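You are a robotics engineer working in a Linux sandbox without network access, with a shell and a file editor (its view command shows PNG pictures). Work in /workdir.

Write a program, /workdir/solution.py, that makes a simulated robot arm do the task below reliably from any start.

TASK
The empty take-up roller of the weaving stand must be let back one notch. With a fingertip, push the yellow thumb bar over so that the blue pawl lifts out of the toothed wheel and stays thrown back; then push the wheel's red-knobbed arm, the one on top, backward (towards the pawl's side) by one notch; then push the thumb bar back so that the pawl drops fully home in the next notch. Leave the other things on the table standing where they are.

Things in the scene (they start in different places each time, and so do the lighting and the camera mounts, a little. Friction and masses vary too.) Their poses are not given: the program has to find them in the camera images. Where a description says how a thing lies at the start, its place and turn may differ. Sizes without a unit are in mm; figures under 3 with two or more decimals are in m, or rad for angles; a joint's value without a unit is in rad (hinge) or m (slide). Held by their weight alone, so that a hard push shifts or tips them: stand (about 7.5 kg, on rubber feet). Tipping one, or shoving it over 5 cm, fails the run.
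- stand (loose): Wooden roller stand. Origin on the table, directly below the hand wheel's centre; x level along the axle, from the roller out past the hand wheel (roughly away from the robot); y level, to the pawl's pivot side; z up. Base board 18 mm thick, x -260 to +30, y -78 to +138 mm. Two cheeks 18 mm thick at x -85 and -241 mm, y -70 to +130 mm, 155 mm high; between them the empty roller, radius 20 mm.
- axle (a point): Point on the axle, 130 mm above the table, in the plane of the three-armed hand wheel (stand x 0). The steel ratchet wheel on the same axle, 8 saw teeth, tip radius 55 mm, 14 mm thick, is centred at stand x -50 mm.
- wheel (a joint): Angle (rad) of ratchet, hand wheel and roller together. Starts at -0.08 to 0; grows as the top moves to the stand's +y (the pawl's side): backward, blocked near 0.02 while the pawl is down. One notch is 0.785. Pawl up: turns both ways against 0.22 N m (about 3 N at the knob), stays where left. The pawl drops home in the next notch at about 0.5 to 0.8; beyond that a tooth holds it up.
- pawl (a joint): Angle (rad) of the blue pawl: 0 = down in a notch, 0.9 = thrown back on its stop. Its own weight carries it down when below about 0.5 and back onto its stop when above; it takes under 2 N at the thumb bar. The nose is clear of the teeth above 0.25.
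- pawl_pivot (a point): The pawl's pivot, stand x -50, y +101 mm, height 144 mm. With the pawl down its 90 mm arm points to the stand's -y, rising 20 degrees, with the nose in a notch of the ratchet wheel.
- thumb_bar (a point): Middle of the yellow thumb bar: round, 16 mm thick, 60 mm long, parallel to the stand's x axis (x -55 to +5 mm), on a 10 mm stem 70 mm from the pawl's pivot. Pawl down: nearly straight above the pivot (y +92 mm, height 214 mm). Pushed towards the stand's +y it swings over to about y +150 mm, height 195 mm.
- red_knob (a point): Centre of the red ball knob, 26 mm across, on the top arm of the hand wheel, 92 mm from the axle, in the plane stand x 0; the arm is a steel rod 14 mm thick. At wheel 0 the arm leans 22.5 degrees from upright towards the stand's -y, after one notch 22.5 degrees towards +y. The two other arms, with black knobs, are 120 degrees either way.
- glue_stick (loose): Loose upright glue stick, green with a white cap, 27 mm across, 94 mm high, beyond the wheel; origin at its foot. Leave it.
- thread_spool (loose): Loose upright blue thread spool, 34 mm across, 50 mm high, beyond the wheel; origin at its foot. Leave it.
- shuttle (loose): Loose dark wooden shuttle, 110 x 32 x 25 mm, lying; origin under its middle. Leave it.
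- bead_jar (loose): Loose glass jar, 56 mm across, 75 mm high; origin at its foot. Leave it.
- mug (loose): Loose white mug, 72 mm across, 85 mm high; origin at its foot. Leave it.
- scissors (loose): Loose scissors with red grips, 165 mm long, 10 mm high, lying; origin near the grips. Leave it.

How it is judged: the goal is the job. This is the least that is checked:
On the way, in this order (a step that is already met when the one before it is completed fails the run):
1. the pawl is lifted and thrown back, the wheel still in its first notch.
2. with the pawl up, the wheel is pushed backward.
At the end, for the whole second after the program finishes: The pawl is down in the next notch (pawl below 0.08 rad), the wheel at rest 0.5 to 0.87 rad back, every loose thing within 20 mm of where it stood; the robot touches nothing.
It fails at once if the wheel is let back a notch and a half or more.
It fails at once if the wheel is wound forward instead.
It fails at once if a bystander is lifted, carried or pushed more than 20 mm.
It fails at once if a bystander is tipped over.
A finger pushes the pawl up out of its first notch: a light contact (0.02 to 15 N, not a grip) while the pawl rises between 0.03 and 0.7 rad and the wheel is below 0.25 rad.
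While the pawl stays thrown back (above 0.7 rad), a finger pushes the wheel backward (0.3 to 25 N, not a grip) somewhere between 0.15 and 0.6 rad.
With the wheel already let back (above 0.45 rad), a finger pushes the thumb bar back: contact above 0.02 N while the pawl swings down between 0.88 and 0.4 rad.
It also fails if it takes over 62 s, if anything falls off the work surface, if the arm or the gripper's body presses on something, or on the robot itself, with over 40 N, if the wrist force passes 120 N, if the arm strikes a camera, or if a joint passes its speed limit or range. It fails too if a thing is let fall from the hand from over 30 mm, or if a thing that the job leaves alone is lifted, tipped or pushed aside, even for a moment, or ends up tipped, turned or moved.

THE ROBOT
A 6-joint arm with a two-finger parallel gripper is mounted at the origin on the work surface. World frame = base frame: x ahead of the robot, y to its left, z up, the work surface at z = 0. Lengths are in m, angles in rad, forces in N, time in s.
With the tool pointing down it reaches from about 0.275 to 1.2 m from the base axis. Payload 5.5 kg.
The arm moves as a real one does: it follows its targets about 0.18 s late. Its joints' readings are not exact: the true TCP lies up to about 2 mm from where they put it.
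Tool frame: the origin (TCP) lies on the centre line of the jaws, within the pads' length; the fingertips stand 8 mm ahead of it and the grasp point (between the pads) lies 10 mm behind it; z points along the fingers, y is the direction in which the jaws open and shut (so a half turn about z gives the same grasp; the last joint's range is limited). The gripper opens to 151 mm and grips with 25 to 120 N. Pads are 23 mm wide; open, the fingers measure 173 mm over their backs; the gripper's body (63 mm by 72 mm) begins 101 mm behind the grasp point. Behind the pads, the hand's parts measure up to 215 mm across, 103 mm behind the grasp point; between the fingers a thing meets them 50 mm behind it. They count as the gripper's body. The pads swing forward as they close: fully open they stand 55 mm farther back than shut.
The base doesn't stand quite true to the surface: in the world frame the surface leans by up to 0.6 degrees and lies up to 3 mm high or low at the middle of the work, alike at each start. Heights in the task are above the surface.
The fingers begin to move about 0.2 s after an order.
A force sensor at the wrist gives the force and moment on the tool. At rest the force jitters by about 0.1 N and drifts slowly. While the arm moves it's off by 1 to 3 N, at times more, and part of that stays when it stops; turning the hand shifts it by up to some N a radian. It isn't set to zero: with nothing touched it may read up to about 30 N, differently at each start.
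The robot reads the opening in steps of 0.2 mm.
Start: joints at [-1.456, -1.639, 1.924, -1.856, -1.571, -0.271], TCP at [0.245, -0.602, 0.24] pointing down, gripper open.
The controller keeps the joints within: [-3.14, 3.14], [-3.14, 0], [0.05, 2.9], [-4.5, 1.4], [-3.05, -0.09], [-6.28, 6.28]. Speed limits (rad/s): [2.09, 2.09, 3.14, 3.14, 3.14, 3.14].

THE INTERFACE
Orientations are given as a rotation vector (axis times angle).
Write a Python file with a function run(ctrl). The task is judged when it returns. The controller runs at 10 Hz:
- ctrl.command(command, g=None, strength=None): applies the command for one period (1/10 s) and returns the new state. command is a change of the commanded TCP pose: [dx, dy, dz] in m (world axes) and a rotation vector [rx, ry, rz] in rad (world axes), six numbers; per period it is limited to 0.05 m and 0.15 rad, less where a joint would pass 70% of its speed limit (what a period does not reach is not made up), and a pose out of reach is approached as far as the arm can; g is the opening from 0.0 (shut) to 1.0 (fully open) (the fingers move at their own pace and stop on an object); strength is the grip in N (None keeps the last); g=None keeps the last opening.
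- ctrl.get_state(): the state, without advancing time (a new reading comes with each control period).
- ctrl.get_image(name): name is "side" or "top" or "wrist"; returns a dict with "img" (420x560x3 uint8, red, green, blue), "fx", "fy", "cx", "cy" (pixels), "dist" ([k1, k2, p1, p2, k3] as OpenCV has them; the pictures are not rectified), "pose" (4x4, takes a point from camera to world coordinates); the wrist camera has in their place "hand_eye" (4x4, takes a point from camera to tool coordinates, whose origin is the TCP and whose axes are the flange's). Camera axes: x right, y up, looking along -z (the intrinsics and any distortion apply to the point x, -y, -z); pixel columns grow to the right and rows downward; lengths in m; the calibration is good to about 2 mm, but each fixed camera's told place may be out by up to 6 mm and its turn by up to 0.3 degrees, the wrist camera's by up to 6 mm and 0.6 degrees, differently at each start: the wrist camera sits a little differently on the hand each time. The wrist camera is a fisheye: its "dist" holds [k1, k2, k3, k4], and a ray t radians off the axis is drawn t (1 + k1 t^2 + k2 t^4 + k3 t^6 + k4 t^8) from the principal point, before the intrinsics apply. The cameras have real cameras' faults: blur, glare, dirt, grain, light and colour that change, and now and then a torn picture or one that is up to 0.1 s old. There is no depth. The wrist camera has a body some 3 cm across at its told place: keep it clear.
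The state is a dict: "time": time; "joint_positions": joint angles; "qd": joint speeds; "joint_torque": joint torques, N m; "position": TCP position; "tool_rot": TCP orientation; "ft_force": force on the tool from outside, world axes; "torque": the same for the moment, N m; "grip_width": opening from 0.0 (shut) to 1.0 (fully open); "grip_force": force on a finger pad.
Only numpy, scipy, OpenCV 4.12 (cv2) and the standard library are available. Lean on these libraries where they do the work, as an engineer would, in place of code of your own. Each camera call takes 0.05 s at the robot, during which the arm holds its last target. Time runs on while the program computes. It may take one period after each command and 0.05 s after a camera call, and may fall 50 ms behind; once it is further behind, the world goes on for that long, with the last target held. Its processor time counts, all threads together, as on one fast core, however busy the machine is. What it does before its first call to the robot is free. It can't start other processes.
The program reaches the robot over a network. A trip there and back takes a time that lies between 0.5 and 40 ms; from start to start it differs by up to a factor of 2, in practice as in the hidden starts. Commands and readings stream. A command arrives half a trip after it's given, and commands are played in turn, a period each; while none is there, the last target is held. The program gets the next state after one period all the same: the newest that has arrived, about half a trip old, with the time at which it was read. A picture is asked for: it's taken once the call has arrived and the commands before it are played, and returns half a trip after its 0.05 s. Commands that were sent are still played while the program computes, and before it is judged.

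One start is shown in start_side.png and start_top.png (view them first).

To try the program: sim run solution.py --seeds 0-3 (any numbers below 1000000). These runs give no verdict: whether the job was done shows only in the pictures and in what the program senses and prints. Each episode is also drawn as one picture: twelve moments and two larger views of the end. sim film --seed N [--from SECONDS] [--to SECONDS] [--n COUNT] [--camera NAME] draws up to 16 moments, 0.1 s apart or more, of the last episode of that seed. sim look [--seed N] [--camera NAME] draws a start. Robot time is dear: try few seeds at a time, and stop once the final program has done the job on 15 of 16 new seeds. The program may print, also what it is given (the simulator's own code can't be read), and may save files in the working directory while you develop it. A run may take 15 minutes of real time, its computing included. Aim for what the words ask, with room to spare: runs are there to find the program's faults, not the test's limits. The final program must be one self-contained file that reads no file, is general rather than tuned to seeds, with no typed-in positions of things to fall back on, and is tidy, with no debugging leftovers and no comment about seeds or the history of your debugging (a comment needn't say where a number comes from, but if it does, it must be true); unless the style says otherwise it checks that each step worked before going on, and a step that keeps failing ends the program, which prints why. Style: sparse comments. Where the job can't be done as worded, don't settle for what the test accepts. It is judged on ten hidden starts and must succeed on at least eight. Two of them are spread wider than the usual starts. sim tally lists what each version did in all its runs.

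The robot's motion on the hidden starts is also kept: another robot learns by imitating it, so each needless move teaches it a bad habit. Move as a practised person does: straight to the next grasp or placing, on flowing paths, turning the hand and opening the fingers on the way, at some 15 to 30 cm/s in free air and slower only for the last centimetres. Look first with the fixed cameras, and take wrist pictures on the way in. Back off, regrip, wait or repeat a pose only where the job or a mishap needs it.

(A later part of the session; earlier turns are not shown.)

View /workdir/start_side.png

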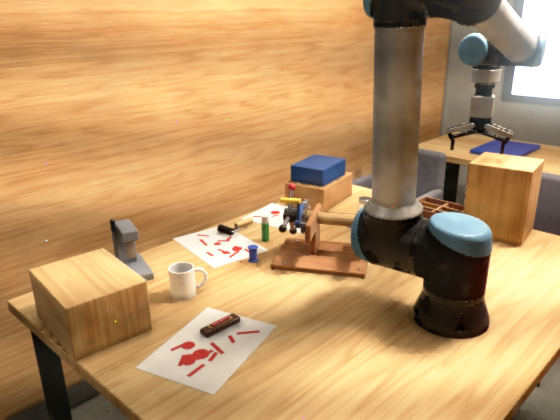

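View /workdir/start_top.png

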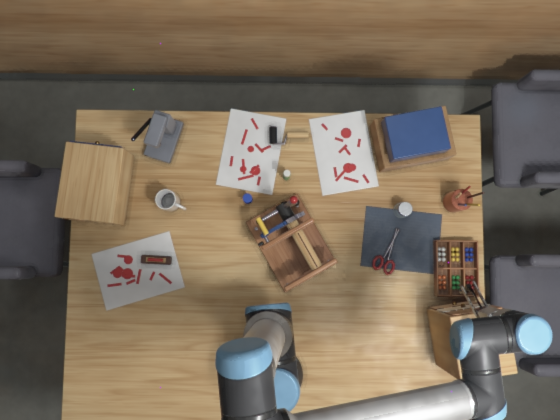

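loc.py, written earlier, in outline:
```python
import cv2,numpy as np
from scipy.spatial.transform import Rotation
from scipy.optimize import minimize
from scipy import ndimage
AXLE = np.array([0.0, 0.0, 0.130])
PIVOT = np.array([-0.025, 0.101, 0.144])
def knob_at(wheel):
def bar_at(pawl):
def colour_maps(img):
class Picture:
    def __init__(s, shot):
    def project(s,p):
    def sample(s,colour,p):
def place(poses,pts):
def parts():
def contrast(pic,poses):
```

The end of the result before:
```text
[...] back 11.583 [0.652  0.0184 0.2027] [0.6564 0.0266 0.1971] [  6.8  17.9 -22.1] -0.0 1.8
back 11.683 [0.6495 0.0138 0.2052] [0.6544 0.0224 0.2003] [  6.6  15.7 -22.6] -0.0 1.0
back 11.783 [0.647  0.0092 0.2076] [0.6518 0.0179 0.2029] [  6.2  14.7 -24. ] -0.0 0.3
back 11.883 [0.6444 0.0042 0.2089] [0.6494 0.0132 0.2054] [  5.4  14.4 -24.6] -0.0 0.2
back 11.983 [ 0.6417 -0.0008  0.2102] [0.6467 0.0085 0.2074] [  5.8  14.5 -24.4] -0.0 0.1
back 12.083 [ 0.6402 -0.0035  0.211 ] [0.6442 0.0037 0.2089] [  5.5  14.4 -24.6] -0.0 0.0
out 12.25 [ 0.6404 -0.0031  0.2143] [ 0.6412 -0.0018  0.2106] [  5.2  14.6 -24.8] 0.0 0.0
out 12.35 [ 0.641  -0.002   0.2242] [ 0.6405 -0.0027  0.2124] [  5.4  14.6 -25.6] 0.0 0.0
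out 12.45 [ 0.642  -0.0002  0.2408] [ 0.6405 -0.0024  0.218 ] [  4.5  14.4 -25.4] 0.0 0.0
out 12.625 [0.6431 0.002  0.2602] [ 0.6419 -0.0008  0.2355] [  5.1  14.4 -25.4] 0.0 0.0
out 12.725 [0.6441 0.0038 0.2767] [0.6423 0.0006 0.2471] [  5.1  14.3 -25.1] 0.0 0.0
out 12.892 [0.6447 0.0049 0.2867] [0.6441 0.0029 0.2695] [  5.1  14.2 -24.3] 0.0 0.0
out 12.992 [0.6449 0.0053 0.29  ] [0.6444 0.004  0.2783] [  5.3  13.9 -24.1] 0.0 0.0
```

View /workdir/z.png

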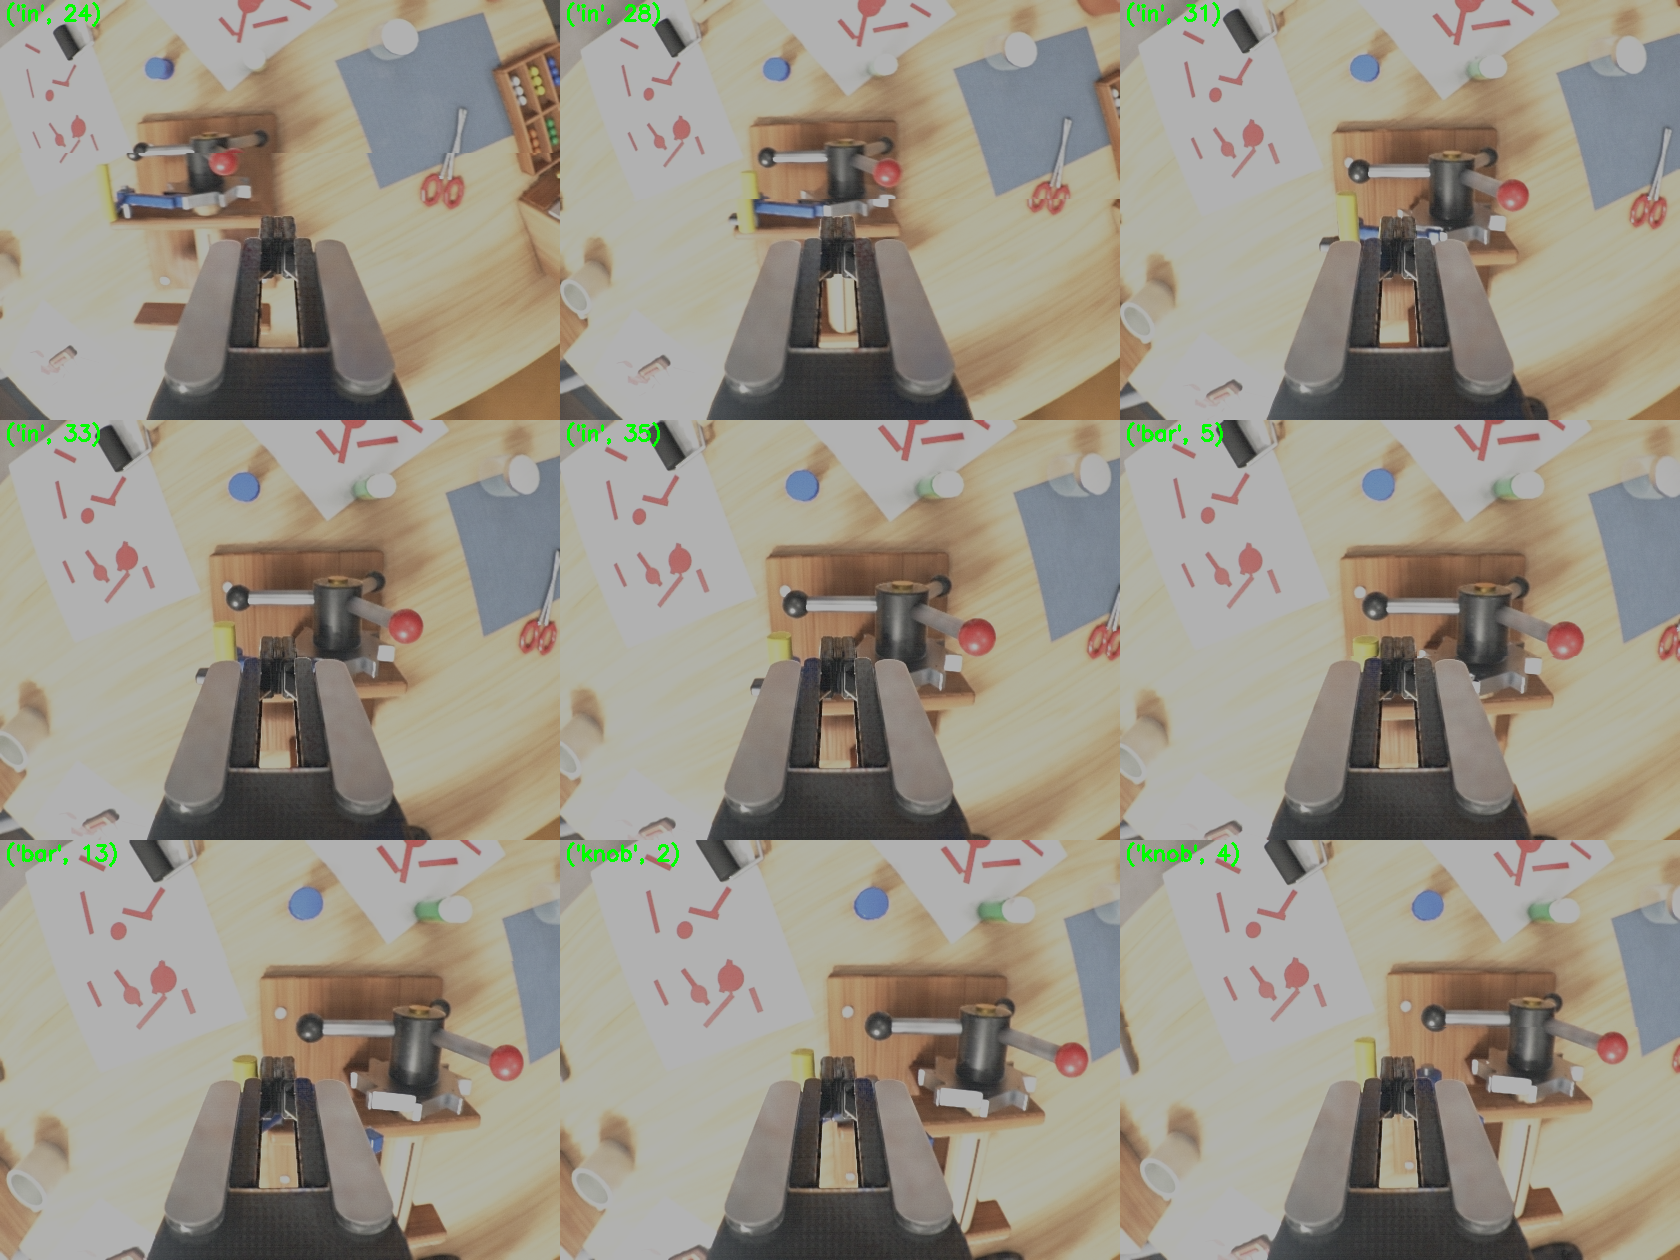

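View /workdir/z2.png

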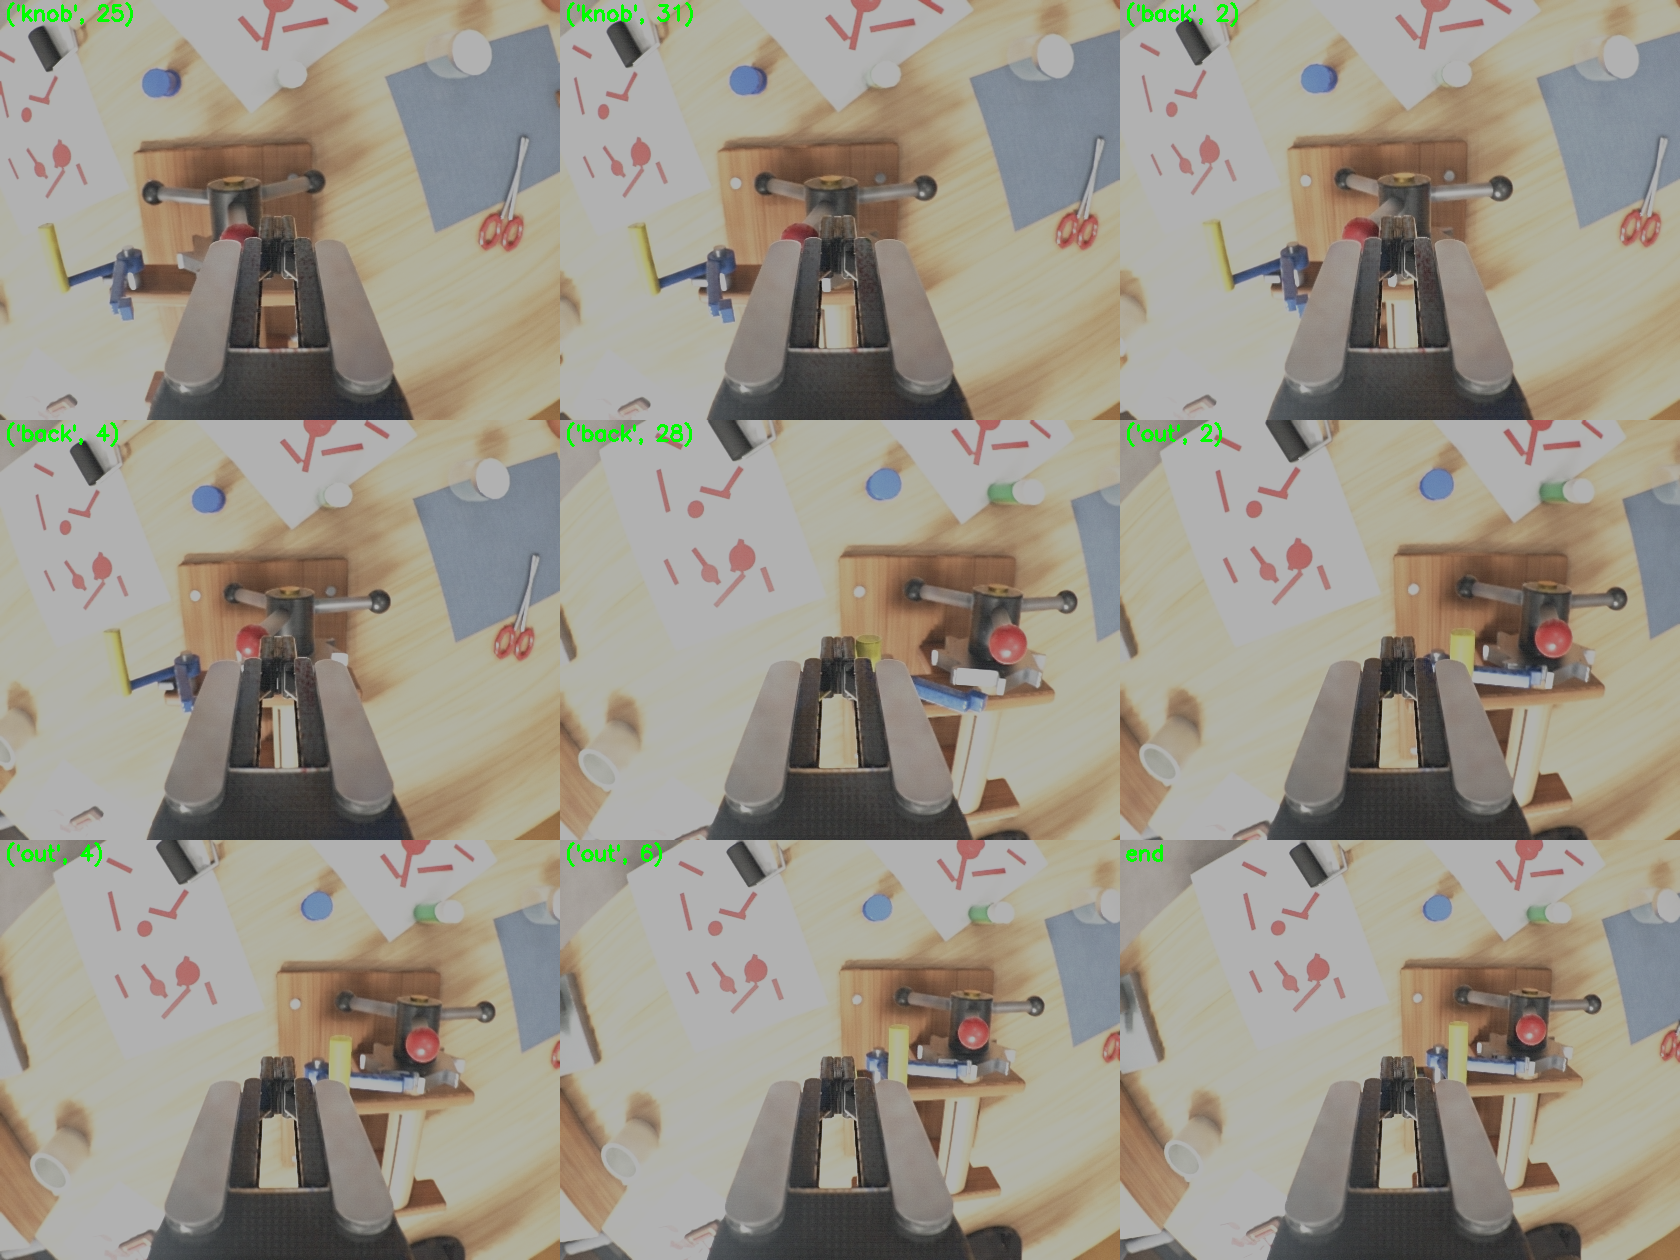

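```bash
cd /workdir; cat > solution.py <<'E'
"""Let the take-up roller back one notch: throw the pawl, push the wheel, drop the pawl.

The shut gripper points down and pushes with the back of one fingertip. Paths are laid
out in the stand's frame; a stand pose is (x, y, yaw) in the world.
"""
from collections import Counter
from dataclasses import dataclass

import cv2
import numpy as np
from scipy import ndimage
from scipy.spatial.transform import Rotation

X, Y, Z = np.eye(3)
PERIOD = 0.1

FINGER = 0.011          # centre line of the shut jaws to the back of a finger
DEPTH = 0.003           # TCP below the pushed part's centre at the end of a push
CRUISE_Z, HOP_Z = 0.33, 0.262
SHUT_Z = 0.29           # the fingers lengthen as they shut, so they wait for this height
LOOK_Z = 0.27
CRUISE, HOP, DESCENT, PUSH = 0.28, 0.22, 0.14, 0.07
ACCEL = 0.8
FORCE_LIMIT = 18.0
TRIES = 3

WHEEL_START, WHEEL_GOAL, WHEEL_OK = -0.04, 0.71, (0.56, 0.84)
PAWL_HOME, PAWL_THROWN, PAWL_STOP = 0.08, 0.65, 0.9


class Failure(Exception):
    pass


@dataclass
class Lever:
    """A round part that swings about an axis parallel to the stand's x."""
    pivot: np.ndarray
    length: float
    lean: float
    radius: float
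    push_x: float
    colour: str
    min_contrast: float

    def centre(self, angle):
        a = np.asarray(angle)[..., None] + self.lean
        return self.pivot + self.length * (np.sin(a) * Y + np.cos(a) * Z)


KNOB = Lever(np.array([0.0, 0.0, 0.130]), 0.092, -np.pi / 8, 0.013, 0.0, "red", 0.04)
# The thumb bar is placed by its outer end, which the hand hides least.
BAR = Lever(np.array([0.005, 0.101, 0.144]), 0.0705, -0.128, 0.008, -0.012, "yellow", 0.02)


def to_world(stand, points):
    x, y, yaw = np.moveaxis(stand, -1, 0)
    px, py, pz = np.moveaxis(points, -1, 0)
    c, s = np.cos(yaw), np.sin(yaw)
    return np.stack(np.broadcast_arrays(x + c * px - s * py, y + s * px + c * py, pz), -1)


def to_stand(stand, point):
    return to_world(np.array([0, 0, -stand[2]]), point - [stand[0], stand[1], 0])


def stand_through(local, world, yaw):
    """The stand pose of this yaw that puts a point of the stand over a world point."""
    shift = world - to_world(np.multiply.outer(yaw, Z), local)
    return np.stack(np.broadcast_arrays(shift[..., 0], shift[..., 1], yaw), -1)


def unit(v):
    return v / np.linalg.norm(v, axis=-1, keepdims=True)


# ---------------------------------------------------------------- seeing

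class Picture:
    def __init__(self, shot, pose):
        self.pose = pose
        self.fisheye = "hand_eye" in shot
        self.dist = np.asarray(shot["dist"], float)
        self.matrix = np.array([[shot["fx"], 0, shot["cx"]], [0, shot["fy"], shot["cy"]], [0, 0, 1]])
        r, g, b = cv2.split(cv2.GaussianBlur(shot["img"].astype(np.float32), (0, 0), 0.7))
        total = r + g + b + 30
        self.maps = {"red": (r - np.maximum(g, b) - abs(g - b)) / total,
                     "yellow": (g - b - abs(r - g)) / total,
                     "blue": (b - r) / total,
                     "light": np.log(total)}

    def sample(self, colour, points):
        """A colour map's values at a two-dimensional array of world points."""
        q = ((points - self.pose[:3, 3]) @ self.pose[:3, :3] * [1, -1, -1]).reshape(-1, 1, 3)
        if self.fisheye:
            uv = cv2.fisheye.distortPoints(q[..., :2] / q[..., 2:], self.matrix, self.dist)
        else:
            uv = cv2.projectPoints(q, np.zeros(3), np.zeros(3), self.matrix, self.dist)[0]
        uv = uv.reshape(*points.shape[:2], 2).astype(np.float32)
        return cv2.remap(self.maps[colour], uv, None, cv2.INTER_LINEAR, borderMode=cv2.BORDER_REPLICATE)

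    def contrast(self, colour, inside, outside):
        return self.sample(colour, inside).mean(1) - self.sample(colour, outside).mean(1)


def stand_likeness(picture, stands):
    """How well red knob, yellow bar and blue pawl all show from above, per stand pose."""
    turn = np.arange(8) * np.pi / 4
    ring = np.outer(np.cos(turn), X) + np.outer(np.sin(turn), Y)
    knob = KNOB.centre(WHEEL_START)
    bar = BAR.centre(0) - np.outer(np.linspace(0.006, 0.054, 5), X)
    pawl = np.linspace([-0.05, 0.075, 0.158], [-0.05, 0.03, 0.174], 5)
    round_bar = np.vstack([bar + 0.015 * Y, bar - 0.015 * Y, bar[0] + 0.013 * X, bar[-1] - 0.013 * X])
    parts = [("red", knob + 0.007 * ring, knob + 0.02 * ring),
             ("yellow", bar, round_bar),
             ("blue", pawl, np.vstack([pawl + 0.014 * X, pawl - 0.014 * X]))]
    stands = stands[:, None]
    scores = [picture.contrast(colour, to_world(stands, inside), to_world(stands, outside))
              for colour, inside, outside in parts]
    return np.cbrt(np.maximum(scores, 0.002).prod(0))


def find_stand(picture):
    """The stand's pose in the top picture, or None if no place clearly wins."""
    middle = BAR.centre(0) - 0.03 * X
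    xs, ys = np.mgrid[0.25:1.0:0.004, -0.55:0.55:0.004]
    plane = np.dstack([xs, ys, np.full_like(xs, middle[2])])
    blobs = -ndimage.gaussian_laplace(picture.sample("yellow", plane), 2.5)
    peaks = np.flatnonzero(blobs == ndimage.maximum_filter(blobs, 5))
    spots = plane.reshape(-1, 3)[peaks[np.argsort(-blobs.flat[peaks])[:12]]]
    yaws = np.arange(-1.6, 1.6, 0.06)
    stands = np.vstack([stand_through(middle + along * X, spot, yaws)
                        for spot in spots for along in np.linspace(-0.016, 0.016, 5)])
    scores = stand_likeness(picture, stands)
    best = stands[scores.argmax()]
    rival = scores[np.linalg.norm((stands - best) * [1, 1, 0.1], axis=1) > 0.05].max()
    for step in (0.002, 0.0007):
        stands = best + step * np.mgrid[-2:3, -2:3, -2:3].reshape(3, -1).T * [1, 1, 10]
        scores = stand_likeness(picture, stands)
        best = stands[scores.argmax()]
    return best if scores.max() > max(0.05, 1.25 * rival) else None


def best_outline(picture, stand, lever, centres):
    """Index of the candidate centre whose outline shows best, or None if none shows."""
    centres = to_world(stand, centres)[:, None]
    axis = to_world(stand * Z, X)
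    ray = unit(centres - picture.pose[:3, 3])
    across = unit(np.cross(ray, axis))

    def outline(margin):
        r = lever.radius + margin
        if lever is KNOB:
            turn = np.arange(16)[:, None] * np.pi / 8
            return centres + r * (np.cos(turn) * across + np.sin(turn) * np.cross(ray, across))
        sides = centres - np.linspace(0.004, 0.026, 5)[:, None] * axis
        end = centres + (0.002 + margin) * axis + np.linspace(-0.004, 0.004, 3)[:, None] * across
        return np.hstack([sides + r * across, sides - r * across, end])

    scores = picture.contrast(lever.colour, np.hstack([outline(-0.0012), outline(-0.0035)]),
                              np.hstack([outline(0.0012), outline(0.0035)]))
    return scores.argmax() if scores.max() > lever.min_contrast else None


def find_near(picture, stand, lever, centre):
    """Where a part lies, in the stand's frame, on the level of its expected centre."""
    for step, n in ((0.002, 13), (0.0005, 4)):
        grid = centre + step * np.mgrid[-n:n + 1, -n:n + 1, 0:1].reshape(3, -1).T
        index = best_outline(picture, stand, lever, grid)
        if index is None:
            return None
        centre = grid[index]
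    return centre


def refine_stand(picture, stand):
    """Stand pose and wheel angle from a wrist picture of the untouched stand, or None."""
    knob = find_near(picture, stand, KNOB, KNOB.centre(WHEEL_START))
    bar = find_near(picture, stand, BAR, BAR.centre(0))
    if knob is None or bar is None:
        return None
    seen, model = bar - knob, BAR.centre(0) - KNOB.centre(WHEEL_START)
    turn = np.arctan2(seen[1], seen[0]) - np.arctan2(model[1], model[0])
    wheel = WHEEL_START + (np.hypot(*model[:2]) - np.hypot(*seen[:2])) / KNOB.length
    if abs(turn) > 0.1 or abs(wheel - WHEEL_START) > 0.14:
        return None
    return stand_through(BAR.centre(0), to_world(stand, bar), stand[2] + turn), wheel


def read_angle(picture, stand, lever, low, high):
    """A lever's angle in a wrist picture, or None."""
    angles, shifts = np.mgrid[low:high:0.008, -0.009:0.0091:0.003].reshape(2, -1)
    index = best_outline(picture, stand, lever, lever.centre(angles) + shifts[:, None] * X)
    return None if index is None else angles[index]


def camera_side_error(shot):
    """How far the shut hand's plane of symmetry seems to lie off the tool's y = 0."""
    step, half, reach = 0.00025, 100, 40
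    zs, ys = np.meshgrid(np.linspace(-0.085, -0.06, 24),
                         step * np.arange(-half - reach, half + reach + 1), indexing="ij")
    links = Picture(shot, shot["hand_eye"]).sample("light", np.dstack([np.full_like(ys, 0.018), ys, zs]))
    edges = ndimage.gaussian_filter(links, (1, 2), order=(0, 1))
    windows = [edges[:, i:i + 2 * half + 1] for i in range(2 * reach + 1)]
    mirror = np.array([-np.sum(w * w[:, ::-1]) / np.sum(w * w) for w in windows])
    return step * (mirror.argmax() - reach) if mirror.max() > 0.3 else None


# ---------------------------------------------------------------- moving

def timed_path(start, waypoints):
    """One point per period from rest to rest through (point, speed, corner size) waypoints."""
    points, limits = [start], [0.0]
    ahead = [w[0] for w in waypoints[1:]] + [waypoints[-1][0]]
    for (corner, speed, size), after in zip(waypoints, ahead):
        back, on = points[-1] - corner, after - corner
        enter = corner + back * min(1.0, size / (np.linalg.norm(back) + 1e-9))
        leave = corner + on * min(0.6, size / (np.linalg.norm(on) + 1e-9))
        for a, b, c in ((points[-1], (points[-1] + enter) / 2, enter), (enter, corner, leave)):
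            n = int((np.linalg.norm(b - a) + np.linalg.norm(c - b)) / 0.0005)
            t = np.linspace(0, 1, n + 1)[1:, None]
            points.extend((1 - t) ** 2 * a + 2 * t * (1 - t) * b + t ** 2 * c)
            limits.extend([speed] * n)
    points, squared = np.array(points), np.square(limits)
    if len(points) < 3:
        return points[-1:]
    steps = np.diff(points, axis=0)
    lengths = np.linalg.norm(steps, axis=1)
    bend = np.linalg.norm(np.diff(unit(steps), axis=0), axis=1) / lengths[1:]
    squared[1:-1] = np.minimum(squared[1:-1], ACCEL / (bend + 1e-6))
    squared[-1] = 0
    ramp = 2 * ACCEL * np.r_[0, np.cumsum(lengths)]
    squared = np.minimum(np.minimum.accumulate(squared - ramp) + ramp,
                         np.minimum.accumulate((squared + ramp)[::-1])[::-1] - ramp)
    speeds = np.sqrt(np.maximum(squared, 0))
    times = np.r_[0, np.cumsum(2 * lengths / (speeds[1:] + speeds[:-1]))]
    ticks = np.linspace(0, times[-1], int(np.ceil(times[-1] / PERIOD)) + 1)[1:]
    return np.column_stack([np.interp(ticks, times, c) for c in points.T])


def at_height(point, z):
    return np.array([point[0], point[1], z])


def push_arc(lever, start, end):
    """TCP points that carry a lever from one angle to another, rolling on it without slip."""
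    angles = np.linspace(start, end, 7)
    points = lever.centre(angles)
    points[:, 0] = lever.push_x
    points[:, 1] -= np.sign(end - start) * (lever.radius + FINGER)
    points[:, 2] -= DEPTH + lever.radius * abs(end - angles)
    return points


def down_and_along(arc, height, speed, corner):
    return ([(at_height(arc[0], height), speed, corner), (arc[0], DESCENT, 0.012)]
            + [(p, PUSH, 0.004) for p in arc[1:]])


def lowest_point(path, arc):
    return np.linalg.norm(path - arc[0], axis=1).argmin()


class Job:
    def __init__(self, ctrl):
        self.ctrl = ctrl
        self.state = ctrl.get_state()
        self.target = np.array(self.state["position"])
        self.rotation = Rotation.from_rotvec(self.state["tool_rot"])
        self.rest_force = np.array(self.state["ft_force"])
        self.side_errors = []
        self.stand = None
        self.back_off = np.zeros(3)
        self.pawl, self.wheel, self.wheel_set = 0.0, WHEEL_START, False

    def step(self, point, rotation=None, grip=None):
        rotation = self.rotation if rotation is None else rotation
        change = np.r_[point - self.target, (rotation * self.rotation.inv()).as_rotvec()]
        self.state = self.ctrl.command(change, g=grip, strength=25)
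        self.target, self.rotation = point, rotation

    def here(self):
        return to_stand(self.stand, self.target)

    def follow(self, path):
        """Play a path; on meeting something stiff, stop pressing, rise and report False."""
        for point in path:
            before = np.array(self.state["position"])
            self.step(to_world(self.stand, point))
            if np.linalg.norm(self.state["ft_force"] - self.rest_force) > FORCE_LIMIT:
                print("met resistance; backing off")
                self.step(before)
                self.rise()
                return False
        return True

    def rise(self):
        top = at_height(self.here() + self.back_off, LOOK_Z)
        for point in timed_path(self.here(), [(top, HOP, 0)]):
            self.step(to_world(self.stand, point))
        self.back_off = np.zeros(3)

    def wrist_picture(self):
        before = self.state
        shot = self.ctrl.get_image("wrist")
        self.state = self.ctrl.get_state()
        tool = np.eye(4)
        tool[:3, :3] = Rotation.from_rotvec(self.state["tool_rot"]).as_matrix()
        tool[:3, 3] = (np.array(before["position"]) + self.state["position"]) / 2
        error = camera_side_error(shot)
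        if error is not None:
            self.side_errors.append(error)
        hand_eye = np.array(shot["hand_eye"])
        if self.side_errors:
            hand_eye[1, 3] -= np.median(self.side_errors)
        return Picture(shot, tool @ hand_eye)

    def read(self, *levers):
        """Lever angles from one wrist picture, retaken if a part doesn't show."""
        for _ in range(TRIES + 1):
            picture = self.wrist_picture()
            angles = [read_angle(picture, self.stand, lever, -0.15, 1.1) for lever in levers]
            if None not in angles:
                return angles
            self.step(self.target)
        raise Failure("the wrist camera can't make out the thumb bar or the red knob")

    def locate(self):
        for _ in range(2 * TRIES):
            shot = self.ctrl.get_image("top")
            self.stand = find_stand(Picture(shot, np.array(shot["pose"])))
            if self.stand is not None:
                return
        raise Failure("the top camera can't find the stand")

    def approach(self, path, turn_steps):
        """Fly in, turning and shutting the hand, until it comes down in sight of the wheel.

        Returns the rest of the path."""
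        first = self.rotation
        goal = Rotation.from_euler("xz", [np.pi, self.stand[2]])
        turn = (goal * first.inv()).as_rotvec()
        for i, point in enumerate(path):
            share = min(1.0, (i + 1) / turn_steps)
            rotation = Rotation.from_rotvec(turn * share ** 2 * (3 - 2 * share)) * first
            self.step(to_world(self.stand, point), rotation, 0.0 if point[2] > SHUT_Z else None)
            if share == 1.0 and self.state["position"][2] < LOOK_Z:
                break
        if self.state["grip_width"] > 0.02:
            raise Failure("the fingers did not shut")
        self.rest_force = np.array(self.state["ft_force"])
        return path[i + 1:]

    def first_throw(self):
        """Come in and throw the pawl, correcting the stand's pose on the way down."""
        arc = push_arc(BAR, -0.3, 0.75)
        path = timed_path(self.here(), [(at_height(self.here(), CRUISE_Z), CRUISE, 0.09)]
                          + down_and_along(arc, CRUISE_Z, CRUISE, 0.08))
        path = self.approach(path, np.flatnonzero(path[:, 2] > CRUISE_Z - 0.02)[-1])
        for _ in range(2 * TRIES):
            fit = refine_stand(self.wrist_picture(), self.stand)
            if fit is not None:
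                break
            self.rise()
            path = timed_path(self.here(), down_and_along(arc, LOOK_Z, HOP, 0)[1:])
        else:
            raise Failure("the wrist camera can't confirm the stand's place")
        planned = self.here()
        self.stand, self.wheel = fit
        fade = np.maximum(0, 1 - np.arange(1, len(path) + 1) / 5)
        self.finish_push(path + np.outer(fade, self.here() - planned), arc, pawl=PAWL_STOP)

    def hop_to(self, arc):
        """Hop over the parts to a push's start. Returns the push's path, or None if stopped."""
        lift = at_height(self.here() + self.back_off, HOP_Z)
        path = timed_path(self.here(), [(lift, HOP, 0.045)] + down_and_along(arc, HOP_Z, HOP, 0.04))
        split = lowest_point(path, arc) + 1
        self.back_off = np.zeros(3)
        if self.follow(path[:split]):
            return path[split:]
        self.survey()
        return None

    def finish_push(self, path, arc, **outcome):
        self.back_off = -0.012 * np.sign(arc[-1, 1] - arc[0, 1]) * Y
        if not self.follow(path):
            self.survey()
            return
        vars(self).update(outcome)

    def survey(self):
        """From above, read both angles."""
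        self.pawl, self.wheel = self.read(BAR, KNOB)
        self.wheel_set = (WHEEL_OK[0] < self.wheel < WHEEL_OK[1]
                          and not PAWL_HOME < self.pawl < PAWL_THROWN)

    def throw_pawl(self):
        room = (BAR.centre(self.pawl) - KNOB.centre(self.wheel))[1] - BAR.radius - KNOB.radius
        run_up = np.clip((room / 2 - FINGER) / BAR.length, 0.05, 0.25)
        arc = push_arc(BAR, self.pawl - run_up, 0.78)
        path = self.hop_to(arc)
        if path is not None:
            self.finish_push(path, arc, pawl=PAWL_STOP)

    def turn_wheel(self):
        arc = push_arc(KNOB, self.wheel - np.copysign(0.17, WHEEL_GOAL - self.wheel), WHEEL_GOAL)
        path = self.hop_to(arc)
        if path is not None:
            self.pawl, = self.read(BAR)
            if self.pawl > PAWL_THROWN:
                self.finish_push(path, arc, wheel=WHEEL_GOAL, wheel_set=True)

    def drop_pawl(self):
        arc = push_arc(BAR, PAWL_STOP + 0.26, 0.25)
        path = self.hop_to(arc)
        if path is not None:
            self.wheel, = self.read(KNOB)
            self.wheel_set = WHEEL_OK[0] < self.wheel < WHEEL_OK[1]
            if self.wheel_set:
                self.finish_push(path, arc)
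                self.rise()
                self.survey()

    def work(self):
        self.locate()
        self.first_throw()
        tried = Counter(throw_pawl=1)
        while not (self.wheel_set and self.pawl <= PAWL_HOME):
            if self.pawl < PAWL_THROWN:
                action = self.throw_pawl
            else:
                action = self.drop_pawl if self.wheel_set else self.turn_wheel
            tried[action.__name__] += 1
            if tried[action.__name__] > TRIES:
                raise Failure(f"{action.__name__} keeps failing "
                              f"(pawl {self.pawl:.2f} rad, wheel {self.wheel:.2f} rad)")
            action()
        print(f"done: pawl {self.pawl:.2f} rad, wheel {self.wheel:.2f} rad")


def run(ctrl):
    job = Job(ctrl)
    try:
        job.work()
    except Failure as why:
        print("stopped:", why)
        if job.stand is not None:
            job.rise()
E
cat > t5.py <<'E'
import pickle,time,cv2,numpy as np
from solution import *
np.set_printoptions(precision=4,suppress=True,linewidth=170)
c=pickle.load(open('d/start_0.pkl','rb'))[1]['top']
import loc
t=0
for s in range(80):
    im=cv2.imread(f'looks/top_{s}.png')[...,::-1];t0=time.process_time();b=find_stand(Picture(dict(c,img=im),c['pose']));t+=time.process_time()-t0
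    o=loc.locate(loc.Picture(dict(c,img=im)))[0]
    if b is None or abs((b-o)*[1,1,.1]).max()>.003: print(s,b,o)
print('t',t/80)
pose,log,trace=pickle.load(open('d/p1.pkl','rb'))
def pic(l,f):
    T=np.eye(4);T[:3,:3]=Rotation.from_rotvec(l['b']['tool_rot']).as_matrix();T[:3,3]=l['a']['position']*(1-f)+f*l['b']['position']
    h=l['im']['hand_eye'].copy();h[1,3]-=camera_side_error(l['im']);return Picture(l['im'],T@h)
for l in log[:5]:
    for f in(0,.5,1):
        t0=time.process_time();r=refine_stand(pic(l,f),pose);print(l['tag'],f,r,time.process_time()-t0)
st=refine_stand(pic(log[2],.5),pose)[0]
for l in log:
    p=pic(l,.5);print(l['tag'],camera_side_error(l['im']),read_angle(p,st,BAR,-.15,1.1),read_angle(p,st,KNOB,-.15,1.1),to_stand(st,(l['a']['position']+l['b']['position'])/2))
E
python3 t5.py
```

```text
t 0.05176426118750006
('in', 24) 0 (array([ 0.5811, -0.115 , -0.4679]), np.float64(-0.028184660674543213)) 0.013187284999999882
('in', 24) 0.5 (array([ 0.587 , -0.1063, -0.4679]), np.float64(-0.028184660674543213)) 0.009966204000000367
('in', 24) 1 (array([ 0.5926, -0.0979, -0.4679]), np.float64(-0.028184660674543213)) 0.010009523999999992
('in', 28) 0 (array([ 0.5885, -0.1133, -0.472 ]), np.float64(-0.006521551603159682)) 0.009888163000000283
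('in', 28) 0.5 (array([ 0.592 , -0.1101, -0.4762]), np.float64(0.015117505756418986)) 0.009649454000000723
('in', 28) 1 None 0.009574763999999902
('in', 31) 0 (array([ 0.5813, -0.1208, -0.4639]), np.float64(-0.06073998224412419)) 0.009581614000000016
('in', 31) 0.5 (array([ 0.5826, -0.1215, -0.464 ]), np.float64(-0.033566857018759194)) 0.009875692999999686
('in', 31) 1 (array([ 0.5842, -0.1224, -0.4602]), np.float64(-0.006361813594055188)) 0.00976504399999989
('in', 33) 0 (array([ 0.5824, -0.1208, -0.4752]), np.float64(-0.06095517331105425)) 0.009696843999999594
('in', 33) 0.5 (array([ 0.5833, -0.1219, -0.4716]), np.float64(-0.03912633310636672)) 0.00993039399999951
('in', 33) 1 (array([ 0.5841, -0.1228, -0.4758]), np.float64(-0.017484880684749262)) 0.009860683999999509
('in', 35) 0 (array([ 0.5825, -0.1209, -0.4789]), np.float64(-0.06650127659388823)) 0.010109093999999708
('in', 35) 0.5 (array([ 0.583 , -0.1217, -0.4753]), np.float64(-0.05008755474762777)) 0.009893403000000411
('in', 35) 1 (array([ 0.5836, -0.1226, -0.4755]), np.float64(-0.033786183006779255)) 0.011159894999999587
('in', 24) 0.0025 0.226 0.13800000000000004 [-0.0197 -0.0748  0.34  ]
('in', 28) 0.00275 0.21 0.19400000000000003 [-0.0066  0.0248  0.3175]
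('in', 31) 0.00275 0.0020000000000000018 -0.03799999999999999 [-0.0037  0.0523  0.2656]
('in', 33) 0.00275 0.0020000000000000018 -0.03799999999999999 [-0.0035  0.0537  0.2391]
('in', 35) 0.00275 0.0020000000000000018 -0.05399999999999999 [-0.0037  0.0538  0.2173]
('bar', 5) 0.00275 0.066 0.0020000000000000018 [-0.0029  0.0765  0.2107]
('bar', 13) 0.00275 0.73 -0.005999999999999978 [-0.0016  0.12    0.2013]
('knob', 2) 0.00275 0.906 -0.102 [-0.0017  0.1256  0.2091]
('knob', 4) 0.00275 0.882 -0.15 [-0.0013  0.1235  0.2396]
('knob', 25) 0.00275 1.042 0.25 [ 0.0059 -0.0375  0.2176]
('knob', 31) 0.00275 0.826 0.634 [ 0.0068 -0.0024  0.2167]
('back', 2) 0.00275 1.09 0.714 [0.0064 0.0042 0.2252]
('back', 4) 0.00275 1.098 0.73 [0.0067 0.0111 0.2512]
('back', 28) 0.00275 0.394 0.682 [-0.001   0.1379  0.2093]
('out', 2) 0.00275 -0.021999999999999992 0.69 [-0.0015  0.1329  0.2218]
('out', 4) 0.00275 -0.013999999999999985 0.69 [-0.0011  0.1366  0.2521]
('out', 6) 0.00275 -0.013999999999999985 0.698 [-0.0009  0.1402  0.281 ]
end 0.00275 -0.013999999999999985 0.698 [-0.001   0.1413  0.2898]
```

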